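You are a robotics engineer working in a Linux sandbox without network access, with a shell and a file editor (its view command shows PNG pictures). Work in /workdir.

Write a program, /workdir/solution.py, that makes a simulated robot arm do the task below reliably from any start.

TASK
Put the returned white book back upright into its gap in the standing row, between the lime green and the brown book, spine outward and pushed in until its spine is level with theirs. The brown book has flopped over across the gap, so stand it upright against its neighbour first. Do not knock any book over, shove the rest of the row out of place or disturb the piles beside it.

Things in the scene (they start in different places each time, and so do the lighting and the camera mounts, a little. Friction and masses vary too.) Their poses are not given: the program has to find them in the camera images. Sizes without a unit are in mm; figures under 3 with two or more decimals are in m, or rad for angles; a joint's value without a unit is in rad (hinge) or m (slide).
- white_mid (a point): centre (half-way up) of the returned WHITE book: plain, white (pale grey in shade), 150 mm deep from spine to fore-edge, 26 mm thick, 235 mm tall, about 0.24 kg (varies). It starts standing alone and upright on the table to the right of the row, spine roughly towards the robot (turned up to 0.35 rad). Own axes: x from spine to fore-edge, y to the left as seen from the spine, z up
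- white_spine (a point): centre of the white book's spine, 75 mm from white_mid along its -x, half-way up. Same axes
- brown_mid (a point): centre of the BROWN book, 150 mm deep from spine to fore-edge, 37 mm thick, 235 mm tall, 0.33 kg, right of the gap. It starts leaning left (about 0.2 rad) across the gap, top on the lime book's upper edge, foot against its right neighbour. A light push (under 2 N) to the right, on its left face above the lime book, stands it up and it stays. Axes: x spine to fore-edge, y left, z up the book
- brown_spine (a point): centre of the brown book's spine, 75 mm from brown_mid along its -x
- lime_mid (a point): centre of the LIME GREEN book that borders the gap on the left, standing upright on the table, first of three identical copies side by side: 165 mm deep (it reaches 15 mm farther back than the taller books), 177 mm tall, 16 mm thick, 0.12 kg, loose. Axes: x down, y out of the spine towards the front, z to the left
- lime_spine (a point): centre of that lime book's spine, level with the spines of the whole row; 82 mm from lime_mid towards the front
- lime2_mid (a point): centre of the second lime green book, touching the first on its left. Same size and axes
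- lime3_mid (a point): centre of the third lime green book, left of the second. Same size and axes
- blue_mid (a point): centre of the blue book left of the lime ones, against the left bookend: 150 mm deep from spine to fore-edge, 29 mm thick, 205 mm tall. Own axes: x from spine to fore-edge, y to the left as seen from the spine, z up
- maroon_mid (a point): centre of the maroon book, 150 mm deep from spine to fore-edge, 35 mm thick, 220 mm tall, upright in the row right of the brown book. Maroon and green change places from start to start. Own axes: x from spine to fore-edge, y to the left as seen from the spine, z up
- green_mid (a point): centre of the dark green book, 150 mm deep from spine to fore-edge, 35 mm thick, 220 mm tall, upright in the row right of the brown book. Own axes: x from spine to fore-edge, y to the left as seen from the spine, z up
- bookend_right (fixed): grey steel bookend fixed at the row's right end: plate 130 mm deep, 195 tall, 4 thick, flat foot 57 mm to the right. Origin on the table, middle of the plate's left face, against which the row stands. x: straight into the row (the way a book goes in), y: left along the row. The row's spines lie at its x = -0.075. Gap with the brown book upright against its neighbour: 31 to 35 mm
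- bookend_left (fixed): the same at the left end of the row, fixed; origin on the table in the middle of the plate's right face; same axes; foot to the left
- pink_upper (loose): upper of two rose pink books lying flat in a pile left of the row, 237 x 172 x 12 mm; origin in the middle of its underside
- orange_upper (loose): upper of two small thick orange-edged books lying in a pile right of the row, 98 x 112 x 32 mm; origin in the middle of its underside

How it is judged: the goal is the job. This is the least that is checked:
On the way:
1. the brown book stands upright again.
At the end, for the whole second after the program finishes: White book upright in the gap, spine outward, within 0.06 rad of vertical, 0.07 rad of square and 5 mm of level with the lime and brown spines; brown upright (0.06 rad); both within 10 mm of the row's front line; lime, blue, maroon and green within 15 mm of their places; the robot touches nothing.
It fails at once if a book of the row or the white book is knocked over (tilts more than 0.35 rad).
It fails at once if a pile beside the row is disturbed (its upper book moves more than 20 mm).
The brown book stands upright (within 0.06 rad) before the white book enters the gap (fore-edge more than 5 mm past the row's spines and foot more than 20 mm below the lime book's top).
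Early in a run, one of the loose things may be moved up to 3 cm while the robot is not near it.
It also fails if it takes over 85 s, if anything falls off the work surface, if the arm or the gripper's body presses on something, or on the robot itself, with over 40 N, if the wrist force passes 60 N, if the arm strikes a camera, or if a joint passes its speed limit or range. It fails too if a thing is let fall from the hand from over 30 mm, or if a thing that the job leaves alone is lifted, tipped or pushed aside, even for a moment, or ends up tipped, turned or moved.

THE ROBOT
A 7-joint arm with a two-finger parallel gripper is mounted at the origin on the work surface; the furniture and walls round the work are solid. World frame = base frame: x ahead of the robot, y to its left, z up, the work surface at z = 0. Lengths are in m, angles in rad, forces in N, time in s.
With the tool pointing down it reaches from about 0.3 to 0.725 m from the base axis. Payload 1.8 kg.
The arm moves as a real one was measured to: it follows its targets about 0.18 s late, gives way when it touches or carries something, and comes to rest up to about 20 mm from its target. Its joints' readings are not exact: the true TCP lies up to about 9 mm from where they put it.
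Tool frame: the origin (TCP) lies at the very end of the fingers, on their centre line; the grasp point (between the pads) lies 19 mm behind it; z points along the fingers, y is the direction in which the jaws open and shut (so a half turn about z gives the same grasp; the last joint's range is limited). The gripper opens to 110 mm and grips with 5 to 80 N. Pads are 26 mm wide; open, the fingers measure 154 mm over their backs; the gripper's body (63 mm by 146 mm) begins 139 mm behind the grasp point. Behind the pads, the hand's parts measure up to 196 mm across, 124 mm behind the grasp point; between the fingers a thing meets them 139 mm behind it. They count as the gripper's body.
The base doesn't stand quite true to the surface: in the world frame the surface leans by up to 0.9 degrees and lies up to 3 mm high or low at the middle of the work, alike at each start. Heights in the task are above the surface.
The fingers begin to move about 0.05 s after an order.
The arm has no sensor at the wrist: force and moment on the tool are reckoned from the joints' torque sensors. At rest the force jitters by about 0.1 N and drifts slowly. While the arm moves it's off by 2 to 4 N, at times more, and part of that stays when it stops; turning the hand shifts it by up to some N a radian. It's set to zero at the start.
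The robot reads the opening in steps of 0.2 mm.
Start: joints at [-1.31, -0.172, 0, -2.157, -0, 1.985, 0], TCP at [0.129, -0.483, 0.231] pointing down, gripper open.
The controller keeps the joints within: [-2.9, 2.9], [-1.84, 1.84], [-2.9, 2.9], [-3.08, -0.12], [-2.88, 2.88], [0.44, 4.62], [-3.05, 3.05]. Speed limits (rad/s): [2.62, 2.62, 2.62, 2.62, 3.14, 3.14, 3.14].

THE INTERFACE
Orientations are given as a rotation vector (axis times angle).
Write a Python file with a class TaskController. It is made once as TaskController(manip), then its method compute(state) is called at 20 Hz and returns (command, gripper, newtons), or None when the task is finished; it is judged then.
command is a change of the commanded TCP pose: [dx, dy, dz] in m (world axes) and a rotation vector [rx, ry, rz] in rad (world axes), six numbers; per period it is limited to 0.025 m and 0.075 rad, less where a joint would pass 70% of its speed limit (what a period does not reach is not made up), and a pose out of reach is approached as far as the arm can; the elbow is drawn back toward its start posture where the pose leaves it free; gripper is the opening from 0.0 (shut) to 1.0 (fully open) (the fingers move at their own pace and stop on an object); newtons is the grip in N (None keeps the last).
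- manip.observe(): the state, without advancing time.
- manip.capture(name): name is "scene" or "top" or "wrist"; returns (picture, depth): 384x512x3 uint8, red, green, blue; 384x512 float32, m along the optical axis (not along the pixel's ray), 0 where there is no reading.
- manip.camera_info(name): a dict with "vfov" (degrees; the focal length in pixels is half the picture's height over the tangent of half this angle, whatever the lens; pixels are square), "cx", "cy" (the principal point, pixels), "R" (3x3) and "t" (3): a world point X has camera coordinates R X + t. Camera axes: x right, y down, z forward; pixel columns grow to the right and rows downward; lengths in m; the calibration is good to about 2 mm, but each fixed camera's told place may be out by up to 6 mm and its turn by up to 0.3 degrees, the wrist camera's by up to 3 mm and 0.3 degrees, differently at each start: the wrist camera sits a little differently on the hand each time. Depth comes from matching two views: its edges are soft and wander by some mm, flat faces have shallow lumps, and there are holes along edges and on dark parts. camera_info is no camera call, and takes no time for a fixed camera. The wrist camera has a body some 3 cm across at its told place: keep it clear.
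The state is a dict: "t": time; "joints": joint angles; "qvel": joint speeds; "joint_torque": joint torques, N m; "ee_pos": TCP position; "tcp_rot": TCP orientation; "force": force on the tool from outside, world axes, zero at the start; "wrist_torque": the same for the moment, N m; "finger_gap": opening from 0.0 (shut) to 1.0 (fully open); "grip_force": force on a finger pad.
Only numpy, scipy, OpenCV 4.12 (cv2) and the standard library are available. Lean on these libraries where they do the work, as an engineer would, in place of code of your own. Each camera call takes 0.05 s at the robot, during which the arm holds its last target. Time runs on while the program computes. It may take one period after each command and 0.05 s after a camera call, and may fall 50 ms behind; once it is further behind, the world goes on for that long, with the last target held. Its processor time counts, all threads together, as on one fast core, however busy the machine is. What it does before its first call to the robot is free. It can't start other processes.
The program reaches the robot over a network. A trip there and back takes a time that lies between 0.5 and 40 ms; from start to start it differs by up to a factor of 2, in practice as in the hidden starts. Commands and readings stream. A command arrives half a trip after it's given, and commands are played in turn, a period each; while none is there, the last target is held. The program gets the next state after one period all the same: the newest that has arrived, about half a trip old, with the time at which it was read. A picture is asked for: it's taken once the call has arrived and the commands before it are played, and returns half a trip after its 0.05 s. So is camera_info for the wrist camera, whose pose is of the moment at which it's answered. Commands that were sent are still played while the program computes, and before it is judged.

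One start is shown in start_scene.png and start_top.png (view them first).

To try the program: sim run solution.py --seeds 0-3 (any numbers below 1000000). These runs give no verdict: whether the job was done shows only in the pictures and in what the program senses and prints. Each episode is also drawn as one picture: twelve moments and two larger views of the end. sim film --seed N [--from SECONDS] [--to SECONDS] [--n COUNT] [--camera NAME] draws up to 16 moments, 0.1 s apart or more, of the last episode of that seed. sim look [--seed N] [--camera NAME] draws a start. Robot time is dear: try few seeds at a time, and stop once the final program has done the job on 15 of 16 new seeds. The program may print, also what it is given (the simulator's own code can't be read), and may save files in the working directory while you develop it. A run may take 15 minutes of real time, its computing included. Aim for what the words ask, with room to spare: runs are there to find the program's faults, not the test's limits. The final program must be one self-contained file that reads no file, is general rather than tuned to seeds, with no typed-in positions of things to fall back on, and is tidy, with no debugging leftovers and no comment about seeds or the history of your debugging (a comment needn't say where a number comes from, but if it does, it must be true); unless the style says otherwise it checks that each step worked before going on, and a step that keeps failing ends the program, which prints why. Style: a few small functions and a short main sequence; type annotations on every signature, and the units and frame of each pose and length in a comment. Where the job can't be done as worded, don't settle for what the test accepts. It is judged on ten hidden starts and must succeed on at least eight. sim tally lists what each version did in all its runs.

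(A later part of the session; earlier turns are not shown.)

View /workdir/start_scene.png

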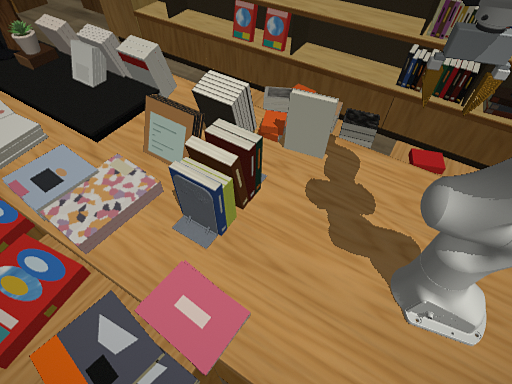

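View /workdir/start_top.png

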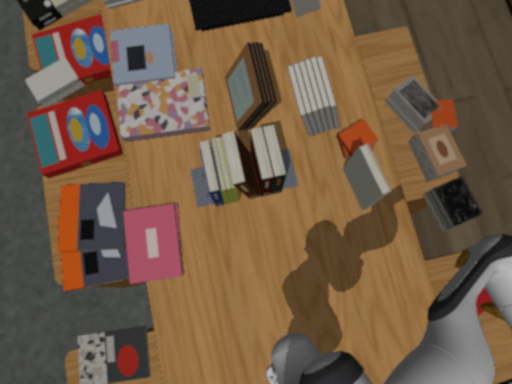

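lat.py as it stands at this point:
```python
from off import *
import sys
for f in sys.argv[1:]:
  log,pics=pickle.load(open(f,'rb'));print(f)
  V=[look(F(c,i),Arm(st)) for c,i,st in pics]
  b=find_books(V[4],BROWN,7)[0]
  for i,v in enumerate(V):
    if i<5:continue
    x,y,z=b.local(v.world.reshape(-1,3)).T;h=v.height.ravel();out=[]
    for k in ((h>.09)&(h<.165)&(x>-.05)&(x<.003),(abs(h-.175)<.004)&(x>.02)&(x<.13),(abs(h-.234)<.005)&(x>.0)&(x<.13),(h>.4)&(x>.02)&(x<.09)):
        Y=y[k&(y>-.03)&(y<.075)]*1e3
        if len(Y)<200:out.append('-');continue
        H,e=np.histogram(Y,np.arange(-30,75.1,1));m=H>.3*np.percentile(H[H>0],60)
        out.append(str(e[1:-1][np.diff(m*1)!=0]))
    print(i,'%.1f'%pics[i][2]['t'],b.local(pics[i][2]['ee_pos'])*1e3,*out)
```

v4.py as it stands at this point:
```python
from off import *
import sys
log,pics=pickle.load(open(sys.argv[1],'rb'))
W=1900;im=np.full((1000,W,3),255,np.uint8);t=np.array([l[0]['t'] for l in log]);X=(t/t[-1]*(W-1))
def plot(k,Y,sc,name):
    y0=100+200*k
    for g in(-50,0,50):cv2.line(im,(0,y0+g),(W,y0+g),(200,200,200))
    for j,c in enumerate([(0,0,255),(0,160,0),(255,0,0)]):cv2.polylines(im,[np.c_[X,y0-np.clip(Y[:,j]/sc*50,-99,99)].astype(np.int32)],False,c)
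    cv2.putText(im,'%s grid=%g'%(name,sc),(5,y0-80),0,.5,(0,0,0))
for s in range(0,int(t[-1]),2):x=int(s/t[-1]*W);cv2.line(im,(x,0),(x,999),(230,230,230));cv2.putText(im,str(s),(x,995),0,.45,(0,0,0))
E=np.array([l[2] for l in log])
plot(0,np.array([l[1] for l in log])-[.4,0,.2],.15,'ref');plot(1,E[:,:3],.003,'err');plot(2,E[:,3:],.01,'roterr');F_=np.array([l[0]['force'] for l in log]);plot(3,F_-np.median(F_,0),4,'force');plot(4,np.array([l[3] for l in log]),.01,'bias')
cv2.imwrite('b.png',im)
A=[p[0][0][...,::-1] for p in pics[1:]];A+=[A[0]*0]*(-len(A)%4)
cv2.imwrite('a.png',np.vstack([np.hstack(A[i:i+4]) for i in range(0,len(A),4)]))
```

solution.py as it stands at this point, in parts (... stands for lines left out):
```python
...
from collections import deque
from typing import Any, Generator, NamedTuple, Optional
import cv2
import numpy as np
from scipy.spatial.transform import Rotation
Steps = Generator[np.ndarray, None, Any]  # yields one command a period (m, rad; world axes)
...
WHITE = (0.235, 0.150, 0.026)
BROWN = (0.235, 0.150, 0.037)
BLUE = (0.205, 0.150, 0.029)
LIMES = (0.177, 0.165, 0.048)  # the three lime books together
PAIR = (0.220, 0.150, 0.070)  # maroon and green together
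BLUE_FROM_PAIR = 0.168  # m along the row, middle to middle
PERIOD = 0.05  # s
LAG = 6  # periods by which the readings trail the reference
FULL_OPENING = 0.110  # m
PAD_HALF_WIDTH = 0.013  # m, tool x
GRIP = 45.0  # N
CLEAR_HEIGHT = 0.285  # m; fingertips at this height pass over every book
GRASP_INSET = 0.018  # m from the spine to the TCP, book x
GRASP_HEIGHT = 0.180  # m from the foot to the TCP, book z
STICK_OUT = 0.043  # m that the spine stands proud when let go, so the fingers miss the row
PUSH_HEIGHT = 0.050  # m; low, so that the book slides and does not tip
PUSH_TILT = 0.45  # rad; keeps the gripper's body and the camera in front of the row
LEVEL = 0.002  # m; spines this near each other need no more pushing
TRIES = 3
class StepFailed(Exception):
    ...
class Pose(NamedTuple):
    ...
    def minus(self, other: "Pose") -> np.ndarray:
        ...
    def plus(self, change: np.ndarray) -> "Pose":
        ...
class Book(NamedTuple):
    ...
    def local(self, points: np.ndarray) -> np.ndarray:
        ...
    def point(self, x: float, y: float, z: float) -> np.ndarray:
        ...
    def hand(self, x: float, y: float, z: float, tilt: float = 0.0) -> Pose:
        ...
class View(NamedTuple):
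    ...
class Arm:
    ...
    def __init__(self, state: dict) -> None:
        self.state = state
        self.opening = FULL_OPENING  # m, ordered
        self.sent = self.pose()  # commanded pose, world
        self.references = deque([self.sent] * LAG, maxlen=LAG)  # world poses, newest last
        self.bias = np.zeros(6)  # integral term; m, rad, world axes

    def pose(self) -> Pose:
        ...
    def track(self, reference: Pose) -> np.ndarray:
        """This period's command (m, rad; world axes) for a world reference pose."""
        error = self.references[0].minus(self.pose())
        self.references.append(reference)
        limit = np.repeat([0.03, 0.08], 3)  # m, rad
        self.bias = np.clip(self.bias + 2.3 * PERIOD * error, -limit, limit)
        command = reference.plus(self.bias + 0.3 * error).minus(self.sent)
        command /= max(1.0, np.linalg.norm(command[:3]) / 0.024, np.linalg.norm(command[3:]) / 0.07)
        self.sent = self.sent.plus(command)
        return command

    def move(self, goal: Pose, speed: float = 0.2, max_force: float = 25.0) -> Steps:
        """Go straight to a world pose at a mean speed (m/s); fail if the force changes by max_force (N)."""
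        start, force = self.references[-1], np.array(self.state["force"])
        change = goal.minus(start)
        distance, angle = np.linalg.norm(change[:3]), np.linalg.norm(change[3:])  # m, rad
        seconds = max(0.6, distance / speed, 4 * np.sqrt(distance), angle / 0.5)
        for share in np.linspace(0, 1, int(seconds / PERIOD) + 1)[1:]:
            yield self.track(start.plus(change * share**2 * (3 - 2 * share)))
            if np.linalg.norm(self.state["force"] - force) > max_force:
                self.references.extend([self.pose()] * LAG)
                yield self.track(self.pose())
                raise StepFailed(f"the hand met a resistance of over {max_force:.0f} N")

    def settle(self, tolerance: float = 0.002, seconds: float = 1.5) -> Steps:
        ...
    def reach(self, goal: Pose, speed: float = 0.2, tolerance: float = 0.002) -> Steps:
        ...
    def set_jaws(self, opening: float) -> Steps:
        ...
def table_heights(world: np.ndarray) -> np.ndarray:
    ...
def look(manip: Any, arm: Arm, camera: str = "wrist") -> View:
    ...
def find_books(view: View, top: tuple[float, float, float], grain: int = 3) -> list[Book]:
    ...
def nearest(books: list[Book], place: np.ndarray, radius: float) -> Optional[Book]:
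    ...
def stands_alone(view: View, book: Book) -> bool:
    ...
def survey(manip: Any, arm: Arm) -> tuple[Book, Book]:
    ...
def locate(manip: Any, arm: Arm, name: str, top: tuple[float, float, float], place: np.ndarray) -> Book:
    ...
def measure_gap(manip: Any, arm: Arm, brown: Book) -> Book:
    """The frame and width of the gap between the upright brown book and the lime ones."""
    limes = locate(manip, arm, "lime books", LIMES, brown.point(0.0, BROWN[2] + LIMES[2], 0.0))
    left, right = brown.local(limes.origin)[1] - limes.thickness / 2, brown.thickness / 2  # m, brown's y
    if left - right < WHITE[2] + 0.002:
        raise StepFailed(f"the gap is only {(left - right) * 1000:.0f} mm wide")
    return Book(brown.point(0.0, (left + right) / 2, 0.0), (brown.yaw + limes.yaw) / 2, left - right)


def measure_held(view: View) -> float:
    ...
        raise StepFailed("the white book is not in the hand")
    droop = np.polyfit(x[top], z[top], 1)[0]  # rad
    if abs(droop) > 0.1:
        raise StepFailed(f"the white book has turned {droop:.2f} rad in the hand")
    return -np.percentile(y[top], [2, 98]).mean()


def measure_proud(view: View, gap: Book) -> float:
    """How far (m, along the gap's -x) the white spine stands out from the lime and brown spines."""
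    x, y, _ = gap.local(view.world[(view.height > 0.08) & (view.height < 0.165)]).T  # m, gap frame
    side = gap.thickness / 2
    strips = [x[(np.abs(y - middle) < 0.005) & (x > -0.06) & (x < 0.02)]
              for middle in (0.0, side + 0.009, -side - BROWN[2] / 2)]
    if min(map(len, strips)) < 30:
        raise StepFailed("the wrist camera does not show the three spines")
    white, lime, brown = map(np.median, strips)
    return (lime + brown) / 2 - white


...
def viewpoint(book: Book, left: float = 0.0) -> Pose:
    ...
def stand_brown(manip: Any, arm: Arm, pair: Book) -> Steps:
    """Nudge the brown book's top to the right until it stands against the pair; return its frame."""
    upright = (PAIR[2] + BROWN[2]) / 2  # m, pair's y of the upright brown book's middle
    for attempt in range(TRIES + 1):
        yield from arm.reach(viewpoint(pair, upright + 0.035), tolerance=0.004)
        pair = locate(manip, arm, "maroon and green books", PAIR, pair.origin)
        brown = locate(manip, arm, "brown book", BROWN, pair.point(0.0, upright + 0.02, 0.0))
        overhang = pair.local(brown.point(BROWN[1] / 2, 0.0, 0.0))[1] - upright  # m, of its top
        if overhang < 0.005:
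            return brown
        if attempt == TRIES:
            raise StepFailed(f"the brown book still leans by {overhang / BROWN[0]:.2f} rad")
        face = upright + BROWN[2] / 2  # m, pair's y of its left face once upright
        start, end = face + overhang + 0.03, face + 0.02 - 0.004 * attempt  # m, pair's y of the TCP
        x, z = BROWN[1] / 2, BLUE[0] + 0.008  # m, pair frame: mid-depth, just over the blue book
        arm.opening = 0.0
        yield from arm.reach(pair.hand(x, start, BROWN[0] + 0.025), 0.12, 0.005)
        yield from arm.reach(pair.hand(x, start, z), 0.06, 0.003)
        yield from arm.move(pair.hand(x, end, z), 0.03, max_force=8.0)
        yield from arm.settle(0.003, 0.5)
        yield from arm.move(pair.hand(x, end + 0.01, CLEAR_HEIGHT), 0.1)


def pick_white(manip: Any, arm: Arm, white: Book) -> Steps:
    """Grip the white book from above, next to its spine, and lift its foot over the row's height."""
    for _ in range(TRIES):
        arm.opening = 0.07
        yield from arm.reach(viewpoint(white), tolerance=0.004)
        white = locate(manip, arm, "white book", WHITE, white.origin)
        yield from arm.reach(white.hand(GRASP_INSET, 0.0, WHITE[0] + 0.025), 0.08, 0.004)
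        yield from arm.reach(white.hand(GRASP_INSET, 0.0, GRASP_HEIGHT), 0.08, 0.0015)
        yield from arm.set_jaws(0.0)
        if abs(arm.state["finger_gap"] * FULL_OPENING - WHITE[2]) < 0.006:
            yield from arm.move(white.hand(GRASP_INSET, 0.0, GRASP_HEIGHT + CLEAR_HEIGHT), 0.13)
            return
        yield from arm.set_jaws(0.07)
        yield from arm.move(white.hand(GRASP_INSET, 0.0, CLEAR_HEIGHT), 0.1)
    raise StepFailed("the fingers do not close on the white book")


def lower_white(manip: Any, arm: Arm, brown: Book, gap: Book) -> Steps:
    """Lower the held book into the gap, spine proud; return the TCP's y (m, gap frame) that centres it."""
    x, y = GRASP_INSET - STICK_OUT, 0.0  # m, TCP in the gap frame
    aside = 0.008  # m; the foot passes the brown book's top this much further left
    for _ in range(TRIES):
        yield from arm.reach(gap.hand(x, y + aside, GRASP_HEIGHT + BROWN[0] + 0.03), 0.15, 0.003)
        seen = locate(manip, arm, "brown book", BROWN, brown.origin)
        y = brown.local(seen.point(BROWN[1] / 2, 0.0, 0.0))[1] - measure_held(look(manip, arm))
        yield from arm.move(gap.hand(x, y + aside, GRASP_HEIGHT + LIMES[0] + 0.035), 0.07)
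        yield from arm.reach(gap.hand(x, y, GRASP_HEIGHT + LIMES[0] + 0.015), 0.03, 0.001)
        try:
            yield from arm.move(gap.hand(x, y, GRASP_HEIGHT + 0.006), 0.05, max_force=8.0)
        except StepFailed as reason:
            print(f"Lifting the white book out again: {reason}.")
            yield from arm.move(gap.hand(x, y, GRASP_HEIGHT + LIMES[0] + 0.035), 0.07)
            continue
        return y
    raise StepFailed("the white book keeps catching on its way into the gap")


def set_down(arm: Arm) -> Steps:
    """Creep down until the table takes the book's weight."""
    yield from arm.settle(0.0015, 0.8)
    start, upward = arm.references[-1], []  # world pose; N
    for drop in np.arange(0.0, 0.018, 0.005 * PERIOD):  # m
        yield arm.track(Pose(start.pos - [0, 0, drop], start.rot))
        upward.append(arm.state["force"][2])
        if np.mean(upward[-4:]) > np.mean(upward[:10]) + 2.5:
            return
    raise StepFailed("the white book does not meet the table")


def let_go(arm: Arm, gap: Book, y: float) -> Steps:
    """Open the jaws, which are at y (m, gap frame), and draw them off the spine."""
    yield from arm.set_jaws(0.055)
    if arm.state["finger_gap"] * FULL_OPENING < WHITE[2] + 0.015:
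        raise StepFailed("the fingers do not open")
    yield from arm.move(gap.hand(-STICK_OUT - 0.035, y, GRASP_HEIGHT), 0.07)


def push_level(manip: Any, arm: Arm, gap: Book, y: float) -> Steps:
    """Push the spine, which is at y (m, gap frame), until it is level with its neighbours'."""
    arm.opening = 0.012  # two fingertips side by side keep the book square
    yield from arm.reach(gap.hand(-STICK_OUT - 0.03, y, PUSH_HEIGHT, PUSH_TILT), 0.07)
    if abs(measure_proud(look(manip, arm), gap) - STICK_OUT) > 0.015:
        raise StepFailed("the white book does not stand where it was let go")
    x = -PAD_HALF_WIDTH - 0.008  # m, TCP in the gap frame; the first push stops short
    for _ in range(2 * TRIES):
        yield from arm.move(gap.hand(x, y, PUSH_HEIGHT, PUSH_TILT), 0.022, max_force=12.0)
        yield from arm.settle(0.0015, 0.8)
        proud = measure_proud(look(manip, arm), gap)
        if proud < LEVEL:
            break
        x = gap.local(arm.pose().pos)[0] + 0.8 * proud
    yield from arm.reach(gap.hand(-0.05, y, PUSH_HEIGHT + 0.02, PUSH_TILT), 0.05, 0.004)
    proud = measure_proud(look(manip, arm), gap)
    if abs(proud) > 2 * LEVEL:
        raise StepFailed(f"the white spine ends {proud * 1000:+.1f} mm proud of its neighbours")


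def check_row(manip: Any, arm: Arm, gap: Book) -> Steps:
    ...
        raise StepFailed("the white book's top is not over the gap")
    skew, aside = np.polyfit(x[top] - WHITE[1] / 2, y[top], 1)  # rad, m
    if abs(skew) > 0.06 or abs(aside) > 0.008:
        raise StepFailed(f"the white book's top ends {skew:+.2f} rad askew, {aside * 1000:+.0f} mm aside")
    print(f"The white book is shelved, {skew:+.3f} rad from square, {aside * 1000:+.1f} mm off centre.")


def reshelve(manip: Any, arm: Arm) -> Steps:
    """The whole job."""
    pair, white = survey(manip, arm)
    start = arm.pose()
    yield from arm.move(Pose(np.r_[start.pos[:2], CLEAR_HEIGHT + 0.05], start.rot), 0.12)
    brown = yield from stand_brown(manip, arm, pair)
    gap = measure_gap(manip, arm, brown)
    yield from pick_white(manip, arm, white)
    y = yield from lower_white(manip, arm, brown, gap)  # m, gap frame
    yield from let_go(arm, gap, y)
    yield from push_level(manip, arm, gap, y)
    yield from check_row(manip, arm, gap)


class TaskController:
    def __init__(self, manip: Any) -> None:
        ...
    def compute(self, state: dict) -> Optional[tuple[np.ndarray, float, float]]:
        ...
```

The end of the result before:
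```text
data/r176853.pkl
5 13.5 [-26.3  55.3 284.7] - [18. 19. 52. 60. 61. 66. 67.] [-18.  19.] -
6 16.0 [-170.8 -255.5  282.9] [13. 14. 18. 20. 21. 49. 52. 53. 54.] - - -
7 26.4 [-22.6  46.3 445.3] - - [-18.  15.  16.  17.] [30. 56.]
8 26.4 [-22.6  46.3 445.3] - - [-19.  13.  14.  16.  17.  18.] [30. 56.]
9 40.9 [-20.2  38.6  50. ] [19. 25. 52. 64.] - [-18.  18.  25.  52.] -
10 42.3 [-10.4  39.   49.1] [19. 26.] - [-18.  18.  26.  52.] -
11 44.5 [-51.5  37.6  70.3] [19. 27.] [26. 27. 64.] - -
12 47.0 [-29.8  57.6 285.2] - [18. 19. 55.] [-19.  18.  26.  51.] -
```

```bash
cd /workdir; python3 - <<'E'
s=open('solution.py').read()
a='''    left, right = brown.local(limes.origin)[1] - limes.thickness / 2, brown.thickness / 2  # m, brown's y
'''
assert a in s
s=s.replace(a,'''    left = brown.local(limes.point(LIMES[1] / 2, -limes.thickness / 2, 0.0))[1]  # m, brown's y
    right = brown.thickness / 2  # m, brown's y
''')
open('solution.py','w').write(s)
E
grep -c "set_down" solution.py; grep -n "def let_go" -A4 solution.py; sed -i 's/^    yield from let_go(arm, gap, y)/    yield from set_down(arm)\n&/' solution.py; grep -n "def reshelve" -A16 solution.py
cat solution.py tail.py > dev.py && sim run dev.py --seeds 1-3 | tee o.txt; python3 lat.py $(grep -o 'data/r.*pkl' o.txt); python3 v4.py $(grep -o 'data/r.*pkl' o.txt | head -1)
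```

View /workdir/b.png

```text
1
348:def let_go(arm: Arm, gap: Book, y: float) -> Steps:
349-    """Open the jaws, which are at y (m, gap frame), and draw them off the spine."""
350-    yield from arm.set_jaws(0.055)
351-    if arm.state["finger_gap"] * FULL_OPENING < WHITE[2] + 0.015:
352-        raise StepFailed("the fingers do not open")
391:def reshelve(manip: Any, arm: Arm) -> Steps:
392-    """The whole job."""
393-    pair, white = survey(manip, arm)
394-    start = arm.pose()
395-    yield from arm.move(Pose(np.r_[start.pos[:2], CLEAR_HEIGHT + 0.05], start.rot), 0.12)
396-    brown = yield from stand_brown(manip, arm, pair)
397-    gap = measure_gap(manip, arm, brown)
398-    yield from pick_white(manip, arm, white)
399-    y = yield from lower_white(manip, arm, brown, gap)  # m, gap frame
400-    yield from set_down(arm)
401-    yield from let_go(arm, gap, y)
402-    yield from push_level(manip, arm, gap, y)
403-    yield from check_row(manip, arm, gap)
404-
405-
406-class TaskController:
407-    def __init__(self, manip: Any) -> None:
seed 1: ran (38.88 s)
  peaks (forces smoothed over 0.04 s; joint_speed as a share of its limit): {'wrist_N': 3.07, 'joint_speed': 0.35}
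  printed:
    0.0 survey  ['[543.5 -83.   -3.4  36.5  65.2]', '[ 382.5 -327.8   -3.3  -65.5   25.9]']
    4.8 locate maroon and green books [552.5 -92.5   7.9  39.8  68.6]
    4.8 locate brown book [549.    4.5   7.5  35.7  35.8]
    12.3 locate maroon and green books [553.1 -93.7   7.   35.1  66.9]
    12.3 locate brown book [552.3 -39.8   7.2  33.4  36.6]
    12.3 locate lime books [552.7  38.6   7.1  39.5  48.9]
    12.3 measure_gap  [551.1  -3.5   7.2  36.5  36.2]
    15.3 locate white book [ 406.7 -346.1    6.9  -90.5   24.4]
    24.7 locate brown book [552.9 -40.4   6.1  30.2  34.9]
    24.7 measure_held  0.6
    Stopped at 37.5 s: the wrist camera does not show the three spines.
    data/r196353.pkl
seed 2: ran (47.26 s)
  peaks (forces smoothed over 0.04 s; joint_speed as a share of its limit): {'wrist_N': 4.24, 'joint_speed': 0.35}
  printed:
    0.0 survey  ['[ 546.   -75.7    6.1 -139.6   65.5]', '[ 401.7 -304.9    6.5  263.3   26.3]']
    4.9 locate maroon and green books [546.1 -84.7   6.7 -95.7  69. ]
    4.9 locate brown book [ 556.    12.3    6.1 -101.    35.9]
    12.3 locate maroon and green books [ 546.3  -84.7    5.9 -103.9   66.4]
    12.3 locate brown book [551.1 -32.1   6.1 -95.3  36.3]
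    12.3 locate lime books [ 564.    46.3    5.7 -124.1   49.2]
    12.3 measure_gap  [ 554.4    3.     6.1 -109.7   34.2]
    15.2 locate white book [ 411.7 -307.5    5.5  275.    23.9]
    24.4 locate brown book [ 551.8  -34.6    5.2 -103.3   34. ]
    24.4 measure_held  -2.0
    37.3 measure_proud  34.3
    40.0 measure_proud  11.9
    40.9 measure_proud  2.3
    41.7 measure_proud  1.0
    43.0 measure_proud  0.3
    The white book is shelved, +0.003 rad from square, -2.4 mm off centre.
    data/r174302.pkl
seed 3: ran (39.14 s, 0.05 s of it while the program computed)
  peaks (forces smoothed over 0.04 s; joint_speed as a share of its limit): {'wrist_N': 3.58, 'joint_speed': 0.34}
  printed:
    0.0 survey  ['[526.5 -92.8   5.5  -1.7  63.3]', '[ 407.4 -316.4    7.1  226.3   25. ]']
    4.8 locate maroon and green books [533.8 -94.9  10.2  15.   68.7]
    4.8 locate brown book [531.7   1.5  10.   18.3  35.7]
    12.5 locate maroon and green books [534.7 -94.9   9.    2.8  66.6]
    12.5 locate brown book [532.3 -42.7   9.   20.5  36.5]
    12.5 locate lime books [536.   35.7   9.2  22.8  48.8]
    12.5 measure_gap  [531.6  -6.5   9.   21.6  35.9]
    15.4 locate white book [ 426.6 -329.8    9.7  229.9   24. ]
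    24.6 locate brown book [535.6 -43.9   9.   24.8  34.5]
    24.6 measure_held  -1.0
    Stopped at 37.7 s: the wrist camera does not show the three spines.
    data/r160023.pkl
seed 1 drawn, picture: /workdir/pics/film_9_1.png
seed 2 drawn, picture: /workdir/pics/film_9_2.png
seed 3 drawn, picture: /workdir/pics/film_9_3.png
3 run
data/r196353.pkl
5 12.3 [-35.6  54.6 282.8] - [18. 19. 54.] [-18.  19.] -
6 15.4 [-208.4 -259.3  272.8] [13. 50. 52.] - - -
7 24.7 [-23.8  45.3 445.1] - - [-18.  17.] [32. 58.]
8 24.7 [-23.8  45.3 445.1] - - [-18.  17.] [33. 59.]
9 37.5 [-72.8  34.9  51.3] [19. 22. 48.] - - -
data/r174302.pkl
5 12.3 [-33.3  54.8 282.2] - [18. 19. 53. 61. 62. 67. 68.] [-18.  19.] -
6 15.3 [-157.3 -276.   282.8] [ 9. 10. 15. 18. 22. 48. 70. 71.] - - -
7 24.4 [-23.8  44.2 445.7] - - [-20.  -6.  -5.   1.   2.   4.   5.   7.   8.  15.] [27. 54.]
8 24.4 [-23.8  44.2 445.7] - - [-20.  -8.  -7.  -5.  -4.   2.   3.   5.   6.  16.] [27. 53.]
9 37.4 [-73.6  35.2  51.1] [46. 70.] - - -
10 40.0 [-21.3  34.7  49.9] [45. 57.] - [-17.  46.] -
11 40.9 [-11.9  35.   49.8] [46. 54.] [69.] [-17.  46.] -
12 41.8 [-10.4  34.8  49.9] [45. 54.] [67. 69. 70.] [-17.  45.] -
13 43.1 [-50.1  33.   72.6] [47. 54.] [58.] - -
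14 45.9 [-28.2  54.8 281.6] - [54. 68. 70.] [-18.  45.] -
data/r160023.pkl
5 12.5 [-31.6  55.5 283.5] - [54. 68. 69.] [-18.  18.] -
6 15.4 [-163.  -256.9  280.2] [11. 13. 14. 15. 17. 21. 22. 47.] - - -
7 24.7 [-24.6  43.9 444.4] - - [-18.  17.] [29. 55.]
8 24.7 [-24.6  43.9 444.4] - - [-18.  17.] [30. 56.]
9 37.7 [-73.6  36.5  50.3] [18. 21. 47. 74.] - - -
```

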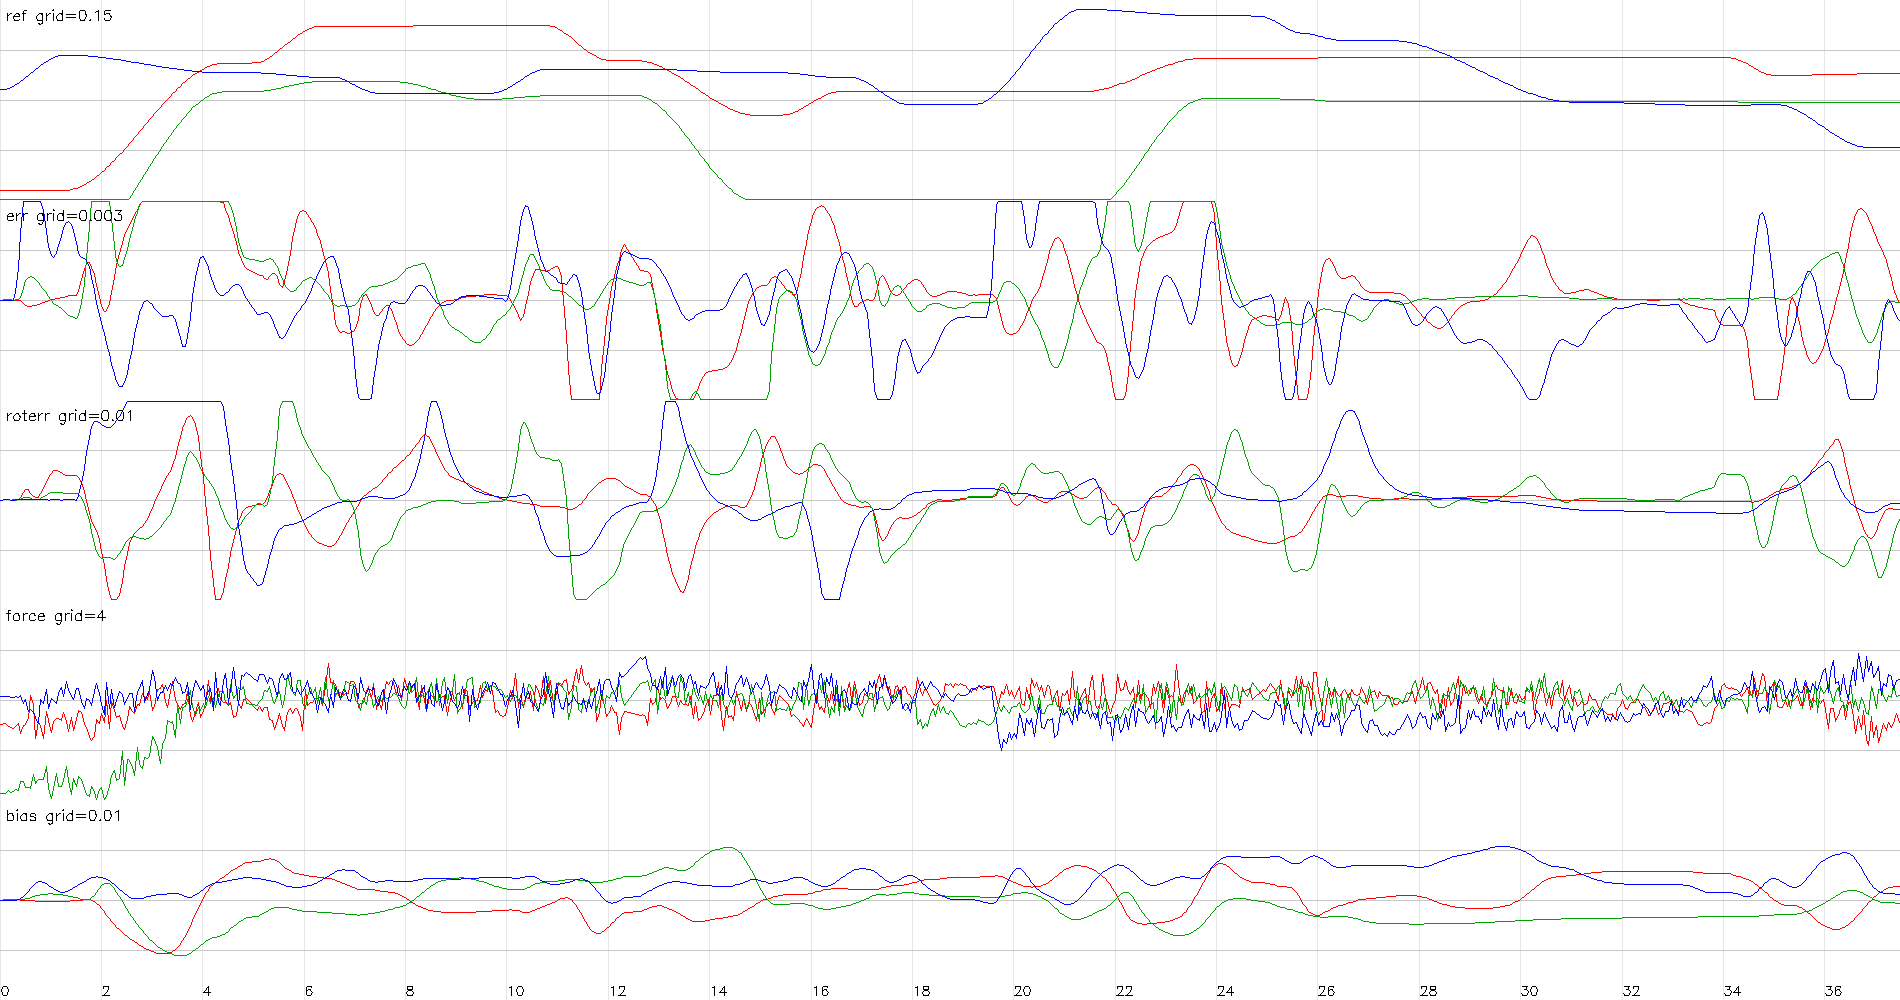

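```bash
cd /workdir; python3 - <<'E'
s=open('solution.py').read()
def R(a,b):
    global s
    assert s.count(a)==1,a
    s=s.replace(a,b)
i=s.index('def measure_proud');j=s.index('# Doing')
s=s[:i]+'''def measure_spine(view: View, gap: Book, middle: float) -> float:
    """The x (m, gap frame) of the spine that lies at y = middle (m, gap frame)."""
    x, y, _ = gap.local(view.world[(view.height > 0.08) & (view.height < 0.165)]).T  # m, gap frame
    strip = x[(np.abs(y - middle) < 0.006) & (x > -0.06) & (x < 0.02)]
    if len(strip) < 30:
        raise StepFailed("the wrist camera does not show the spines")
    return float(np.median(strip))


def measure_proud(view: View, gap: Book) -> float:
    """How far (m, along the gap's -x) the white spine stands out from its neighbours'."""
    white = measure_spine(view, gap, 0.0)
    brown = measure_spine(view, gap, -(gap.thickness + BROWN[2]) / 2)
    if brown - white > 0.006:  # so proud that it may hide the lime spine
        return brown - white
    return (brown + measure_spine(view, gap, gap.thickness / 2 + 0.01)) / 2 - white


'''+s[j:]
R("abs(measure_proud(look(manip, arm), gap) - STICK_OUT) > 0.015","abs(measure_spine(look(manip, arm), gap, 0.0) + STICK_OUT) > 0.015")
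R("(brown.yaw + limes.yaw) / 2","brown.yaw")
R('''        y = brown.local(seen.point(BROWN[1] / 2, 0.0, 0.0))[1] - measure_held(look(manip, arm))
''','''        centred = -measure_held(look(manip, arm))  # m, gap's y
        y = centred + brown.local(seen.point(BROWN[1] / 2, 0.0, 0.0))[1]  # the same as seen from up here
''')
R("gap.hand(x, y, GRASP_HEIGHT + 0.006), 0.05, max_force=8.0)\n","gap.hand(x, centred, GRASP_HEIGHT + 0.006), 0.05, max_force=8.0)\n            return centred\n")
R('''            continue
        return y
''','')
open('solution.py','w').write(s)
t=open('tail.py').read()
t+='''
_lg=let_go
def let_go(arm,gap,y):
    n=len(LOG);p=gap.local(arm.pose().pos)
    yield from _lg(arm,gap,y)
    F=np.array([l[0]['force'][2] for l in LOG]);print('release at',p*1e3,'Fz',np.array([F[n+k:n+k+4].mean() for k in range(-24,16,4)]))
'''
open('tail.py','w').write(t)
E
cat solution.py tail.py > dev.py && sim run dev.py --seeds 3-6 | tee o.txt; python3 lat.py $(grep -o 'data/r.*pkl' o.txt); cat > ends.py <<'E'
import sys,cv2,numpy as np
A=[]
for f in sys.argv[1:]:
    im=cv2.imread(f);a=np.hstack([im[675:975,150:490],cv2.resize(im[480:620,970:1100],(280,300))]);cv2.putText(a,f.split('_')[-1][:-4],(5,290),0,.8,(255,255,255),2);A.append(a)
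A+=[A[0]*0]*(-len(A)%2)
cv2.imwrite('c.png',np.vstack([np.hstack(A[i:i+2]) for i in range(0,len(A),2)]))
E
python3 ends.py $(grep -o '/workdir/pics/.*png' o.txt)
```

View /workdir/c.png

```text
seed 3: ran (47.82 s, 0.07 s of it while the program computed)
  peaks (forces smoothed over 0.04 s; joint_speed as a share of its limit): {'wrist_N': 3.58, 'joint_speed': 0.34}
  printed:
    0.0 survey  ['[526.5 -92.8   5.5  -1.7  63.3]', '[ 407.4 -316.4    7.1  226.3   25. ]']
    4.8 locate maroon and green books [533.8 -94.9  10.2  15.   68.7]
    4.8 locate brown book [531.7   1.5  10.   18.3  35.7]
    12.5 locate maroon and green books [534.7 -94.9   9.    2.8  66.6]
    12.5 locate brown book [532.3 -42.7   9.   20.5  36.5]
    12.5 locate lime books [536.   35.7   9.2  22.8  48.8]
    12.5 measure_gap  [531.6  -6.5   9.   20.5  35.9]
    15.4 locate white book [ 426.6 -329.8    9.7  229.9   24. ]
    24.6 locate brown book [535.6 -43.6   9.   21.3  34.7]
    24.6 measure_held  -1.0
    release at [-24.5   1.2 180.7] Fz [-2.9 -2.8 -2.4 -2.7 -2.5 -1.8 -1.6 -1.3 -1.4 -1.7]
    40.3 measure_proud  8.6
    41.2 measure_proud  3.7
    42.1 measure_proud  1.2
    43.4 measure_proud  -0.1
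    The white book is shelved, +0.011 rad from square, +1.1 mm off centre.
    data/r160023.pkl
seed 4: ran (47.95 s, 0.07 s of it while the program computed)
  peaks (forces smoothed over 0.04 s; joint_speed as a share of its limit): {'wrist_N': 3.5, 'joint_speed': 0.41}
  printed:
    0.0 survey  ['[ 572.   -63.8    0.5 -129.8   66.3]', '[ 391.1 -319.5    2.1  158.1   26.3]']
    5.0 locate maroon and green books [ 585.6  -70.1    4.7 -112.4   69. ]
    5.0 locate brown book [594.7  26.8   4.6 -96.4  35.9]
    12.7 locate maroon and green books [ 585.6  -71.8    4.2 -105.    67.4]
    12.7 locate brown book [ 590.7  -18.     4.1 -105.2   36.8]
    12.7 locate lime books [ 603.2   60.7    4.1 -107.    49.6]
    12.7 measure_gap  [ 594.6   18.3    4.1 -105.2   36.2]
    15.9 locate white book [ 419.6 -338.9    3.7  131.2   25.1]
    25.3 locate brown book [ 590.4  -19.     3.  -101.5   34.7]
    25.3 measure_held  -0.9
    release at [-25.    1.  180.1] Fz [-1.8 -2.  -2.  -2.7 -2.3 -0.9 -0.1  0.4  0.1  0.5]
    40.7 measure_proud  6.6
    41.5 measure_proud  3.5
    42.4 measure_proud  1.1
    43.7 measure_proud  0.7
    The white book is shelved, +0.012 rad from square, -0.7 mm off centre.
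    data/r186864.pkl
seed 5: ran (47.38 s, 0.14 s of it while the program computed)
  peaks (forces smoothed over 0.04 s; joint_speed as a share of its limit): {'wrist_N': 4.54, 'joint_speed': 0.37}
  printed:
    0.0 survey  ['[559.2 -61.   -5.2 -51.5  65.3]', '[ 371.6 -283.8   -4.2  -89.1   22.5]']
    5.0 locate maroon and green books [570.7 -63.5   8.4 -65.3  67.6]
    5.0 locate brown book [577.4  35.    8.  -70.7  35.6]
    12.7 locate maroon and green books [571.7 -64.2   7.5 -68.9  66.6]
    12.7 locate brown book [575.2 -10.6   7.4 -74.3  36.3]
    12.7 locate lime books [584.4  67.2   7.6 -75.9  47.1]
    12.7 measure_gap  [577.9  25.7   7.4 -74.3  36.4]
    15.7 locate white book [ 349.  -281.5    8.   -72.3   23.7]
    24.7 locate brown book [576.  -12.7   6.8 -69.7  34. ]
    24.7 measure_held  -2.0
    release at [-24.8   2.4 180.2] Fz [-2.3 -3.5 -2.4 -2.  -1.5 -0.4  0.5  1.4  1.2  0.7]
    40.5 measure_proud  6.9
    41.8 measure_proud  0.9
    43.1 measure_proud  0.2
    The white book is shelved, +0.016 rad from square, -0.7 mm off centre.
    data/r168375.pkl
seed 6: ran (47.45 s, 0.12 s of it while the program computed)
  peaks (forces smoothed over 0.04 s; joint_speed as a share of its limit): {'wrist_N': 3.01, 'joint_speed': 0.36}
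  printed:
    0.0 survey  ['[553.7 -83.9   3.5 -14.7  67.4]', '[ 374.4 -276.4    4.7 -149.4   26.7]']
    4.9 locate maroon and green books [559.3 -86.6  10.  -28.3  68.7]
    4.9 locate brown book [562.5   8.1   9.8 -31.9  35.7]
    12.2 locate maroon and green books [559.5 -87.3   9.1 -33.5  67.1]
    12.2 locate brown book [560.7 -33.9   9.4 -30.   36.1]
    12.2 locate lime books [567.9  43.5   9.3 -58.8  48.5]
    12.2 measure_gap  [561.8   0.6   9.4 -30.   33. ]
    15.2 locate white book [ 398.  -286.9    9.6 -136.2   24.1]
    24.0 locate brown book [562.2 -35.6   8.6 -26.8  34.2]
    24.0 measure_held  -1.8
    release at [-24.5   2.3 180.2] Fz [-2.1 -0.7 -0.4  0.1  0.9  1.6  1.2  1.4  1.7  2.2]
    39.8 measure_proud  8.1
    40.8 measure_proud  3.9
    41.6 measure_proud  1.1
    42.9 measure_proud  0.8
    The white book is shelved, +0.012 rad from square, +3.1 mm off centre.
    data/r125581.pkl
seed 3 drawn, picture: /workdir/pics/film_13_3.png
seed 4 drawn, picture: /workdir/pics/film_13_4.png
seed 5 drawn, picture: /workdir/pics/film_13_5.png
seed 6 drawn, picture: /workdir/pics/film_13_6.png
4 run
data/r160023.pkl
5 12.5 [-31.6  55.5 283.5] - [54. 68. 69.] [-18.  18.] -
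6 15.4 [-163.  -256.9  280.2] [11. 13. 14. 15. 17. 21. 22. 47.] - - -
7 24.7 [-24.6  43.9 444.5] - - [-19.  17.] [29. 55.]
8 24.7 [-24.6  43.9 444.5] - - [-18.  17.] [29. 56.]
9 37.7 [-73.6  37.5  50.3] [18. 23. 48.] - - -
10 40.3 [-21.1  36.9  50. ] [18. 22. 48. 58.] - [-18.  18.  22.  48.] -
11 41.3 [-14.   36.8  49.9] [18. 22. 49. 51.] [22. 24. 71.] [-18.  18.  22.  48.] -
12 42.1 [-11.5  35.9  49.9] [19. 21. 48. 52.] [22. 24. 69.] [-18.  19.  22.  48.] -
13 43.4 [-50.8  38.9  73.1] [18. 22. 49. 52.] [22. 23. 60.] - -
14 46.3 [-27.9  52.9 282.4] - [55. 59. 60.] [-18.  19.  25.  49.] -
data/r186864.pkl
5 12.8 [-31.1  55.5 282.4] - [18. 19. 54.] [-19.  18.] -
6 16.0 [-201.5 -308.2  281.3] [12. 14. 15. 16. 18. 27. 28. 50. 55. 56. 57. 58. 59. 60. 61. 63. 65. 66. 67. 68. 69. 70. 71.] - - -
7 25.4 [-24.   42.5 445.4] - - [-18.  17.] [28. 54.]
8 25.4 [-24.   42.5 445.4] - - [-19.  17.] [28. 54.]
9 38.1 [-74.   38.4  50.3] [18. 22. 48.] - - -
10 40.7 [-21.4  37.9  50. ] [18. 22. 48. 56.] - [-21. -20. -18.  19.  22.  49.  50.  52.] -
11 41.6 [-16.4  37.5  49.9] [19. 22. 49. 53.] [22. 23. 70.] [-18.  18.  22.  48.] -
12 42.4 [-13.9  37.4  49.9] [18. 22. 48. 54.] [22. 23. 68. 69. 70.] [-18.  18.  22.  48.] -
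13 43.7 [-50.3  36.5  72. ] [19. 23. 50. 55.] [61.] - -
14 46.5 [-28.7  56.  281.5] - [55. 69. 70.] [-18.  19.  23.  48.] -
data/r168375.pkl
5 12.7 [-34.   55.6 282.6] - [54.] [-18.  18.] -
6 15.8 [-215.4 -266.2  273.5] [13. 16. 17. 49. 53. 54. 55.] - - -
7 24.7 [-24.2  41.7 446.4] - - [-19.  16.] [26. 52.]
8 24.7 [-24.2  41.7 446.4] - - [-19.  16.] [26. 52.]
9 37.9 [-74.1  37.6  51.7] [19. 23. 49.] - - -
10 40.6 [-21.5  39.1  50. ] [19. 21. 47. 54.] - [-18.  18.  22.  48.  49.  50.] -
11 41.9 [-15.5  38.6  50. ] [18. 21. 48. 54.] [21. 23. 66.] [-18.  18.  21.  47.] -
12 43.1 [-50.   37.2  72.3] [18. 21. 48. 53.] [59.] - -
13 45.9 [-28.5  55.4 281.5] - [18. 19. 55.] [-18.  18.  23.  48.] -
data/r125581.pkl
5 12.3 [-33.6  54.  282.1] - [52. 58. 59. 65. 66.] [-18.  18.] -
6 15.2 [-207.8 -223.7  280. ] [16. 19. 20. 21. 23. 46.] - - -
7 24.0 [-23.9  41.8 445.9] - - [-19.  16.] [26. 52.]
8 24.0 [-23.9  41.8 445.9] - - [-19.  16.] [26. 52.]
9 36.8 [-73.1  36.7  51.4] [19. 22. 47. 73.] - - -
10 39.9 [-20.9  35.3  49.2] [19. 22. 47. 58.] - [-17.  19.  22.  48.] -
11 40.8 [-14.7  36.5  49.6] [19. 22. 49. 53.] - [-18.  19.  23.  49.] -
12 41.7 [-11.9  36.4  49.8] [19. 22.] [23. 25. 70.] [-18.  19.  23.  49.] -
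13 43.0 [-50.6  35.4  72.2] [19. 23.] [23. 25. 61.] - -
14 46.0 [-28.2  54.1 282.7] - [18. 19. 55.] [-18.  19.  25.  50.] -
```

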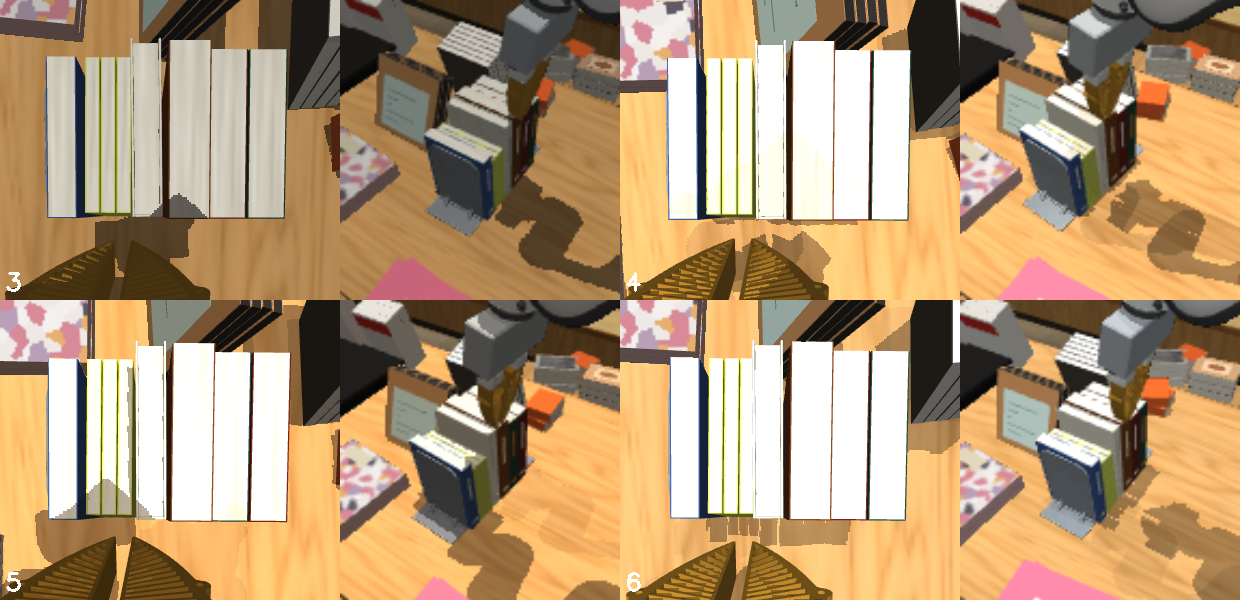

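```bash
cd /workdir; python3 - <<'E'
s=open('solution.py').read()
def R(a,b):
    global s
    assert s.count(a)==1,a
    s=s.replace(a,b)
R('''        yield from arm.reach(viewpoint(white), tolerance=0.004)
        white = locate(manip, arm, "white book", WHITE, white.origin)
''','''        for _ in range(2):  # the book may have been moved; the second look is centred on it
            yield from arm.reach(viewpoint(white), tolerance=0.004)
            white = locate(manip, arm, "white book", WHITE, white.origin)
''')
R('''        self.bias = np.zeros(6)  # integral term; m, rad, world axes
''','''        self.bias = np.zeros(6)  # integral term; m, rad, world axes
        self.force = np.zeros(3)  # on the tool, smoothed; N, world axes
''')
R('''        error = self.references[0].minus(self.pose())
''','''        self.force = 0.6 * self.force + 0.4 * np.asarray(self.state["force"])
        error = self.references[0].minus(self.pose())
''')
R('''self.references[-1], np.array(self.state["force"])''','self.references[-1], self.force')
R('''self.state["force"] - force''','self.force - force')
R("np.mean(upward[:10]) + 2.5:","np.mean(upward[:10]) + 3.5:")
R("np.arange(0.0, 0.018,","np.arange(0.0, 0.022,")
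R("0.03, max_force=8.0","0.03, max_force=10.0")
R("-PAD_HALF_WIDTH - 0.008","-PAD_HALF_WIDTH - 0.009")
open('solution.py','w').write(s)
E
python3 - <<'E'
import pickle,glob,numpy as np
from scipy.signal import lfilter
for f in glob.glob('/workdir/data/r*'):
    log,_=pickle.load(open(f,'rb'));F=lfilter([.4],[1,-.6],np.array([l[0]['force'] for l in log]),axis=0);t=np.array([l[0]['t'] for l in log])
    print([round(np.linalg.norm((G:=F[(t>a)&(t<b)])[:,None]-G[None],axis=2).max(),1) for a,b in((0,5),(7.5,10),(27,31),(37,42))])
E
cat solution.py tail.py > dev.py; cat >> dev.py <<'E'
_mh=measure_held;_n=[0]
def measure_held(v):
    _n[0]+=1
    x,y,z=v.tool.reshape(-1,3).T;top=(x>.035)&(x<.12)&(abs(y)<.025)&(abs(z+.055)<.02);print('droop',np.polyfit(x[top],z[top],1)*1e3)
    return _mh(v)-(.011 if _n[0]==1 else 0)
E
sim run dev.py --seeds 7 | tee o.txt; cp $(grep -o '/workdir/pics/.*png' o.txt) c.png
```

View /workdir/c.png

```text
[np.float64(7.5), np.float64(2.6), np.float64(2.7), np.float64(3.7)]
[np.float64(11.1), np.float64(2.8), np.float64(2.5), np.float64(6.2)]
[np.float64(5.2), np.float64(2.0), np.float64(2.9), np.float64(4.6)]
[np.float64(8.8), np.float64(2.4), np.float64(2.2), np.float64(1.5)]
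[np.float64(4.1), np.float64(2.0), np.float64(3.2), np.float64(3.6)]
[np.float64(4.4), np.float64(2.2), np.float64(2.4), np.float64(3.5)]
[np.float64(6.2), np.float64(2.4), np.float64(2.6), np.float64(3.7)]
seed 7: ran (54.53 s, 0.07 s of it while the program computed)
  peaks (forces smoothed over 0.04 s; joint_speed as a share of its limit): {'wrist_N': 16.27, 'joint_speed': 0.35}
  printed:
    0.0 survey  ['[ 537.9  -70.7    3.7 -119.5   65.4]', '[ 398.3 -275.6    3.7  -70.7   24. ]']
    4.9 locate maroon and green books [ 542.3  -74.1    8.5 -114.8   68.5]
    4.9 locate brown book [ 553.2   23.5    8.1 -114.5   35.9]
    12.4 locate maroon and green books [ 542.4  -76.1    7.9 -105.    66.8]
    12.4 locate brown book [ 549.1  -22.     8.  -116.5   36.2]
    12.4 locate lime books [ 562.5   56.7    7.6 -116.3   49.4]
    12.4 measure_gap  [ 553.4   14.3    8.  -116.5   36.9]
    15.6 locate white book [ 385.2 -289.3    7.3  -76.2   24.7]
    16.4 locate white book [ 383.3 -289.1    8.1  -74.4   23.6]
    25.0 locate brown book [ 548.4  -23.6    7.2 -112.    34.6]
    droop [  0.6 -50.4]
    25.0 measure_held  -0.6
    Lifting the white book out again: the hand met a resistance of over 8 N.
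    31.7 locate brown book [ 549.6  -24.5    7.5 -101.3   35.5]
    droop [  5.1 -51.1]
    31.7 measure_held  -1.0
    release at [-24.7   1.  179.9] Fz [-0.3  0.1  0.4  0.7  1.1  2.3  1.6  0.5  1.4  1.4]
    47.2 measure_proud  7.5
    48.1 measure_proud  4.3
    49.0 measure_proud  1.2
    50.2 measure_proud  0.3
    The white book is shelved, +0.012 rad from square, +2.3 mm off centre.
    data/r218849.pkl
seed 7 drawn, picture: /workdir/pics/film_14_7.png
1 run
```

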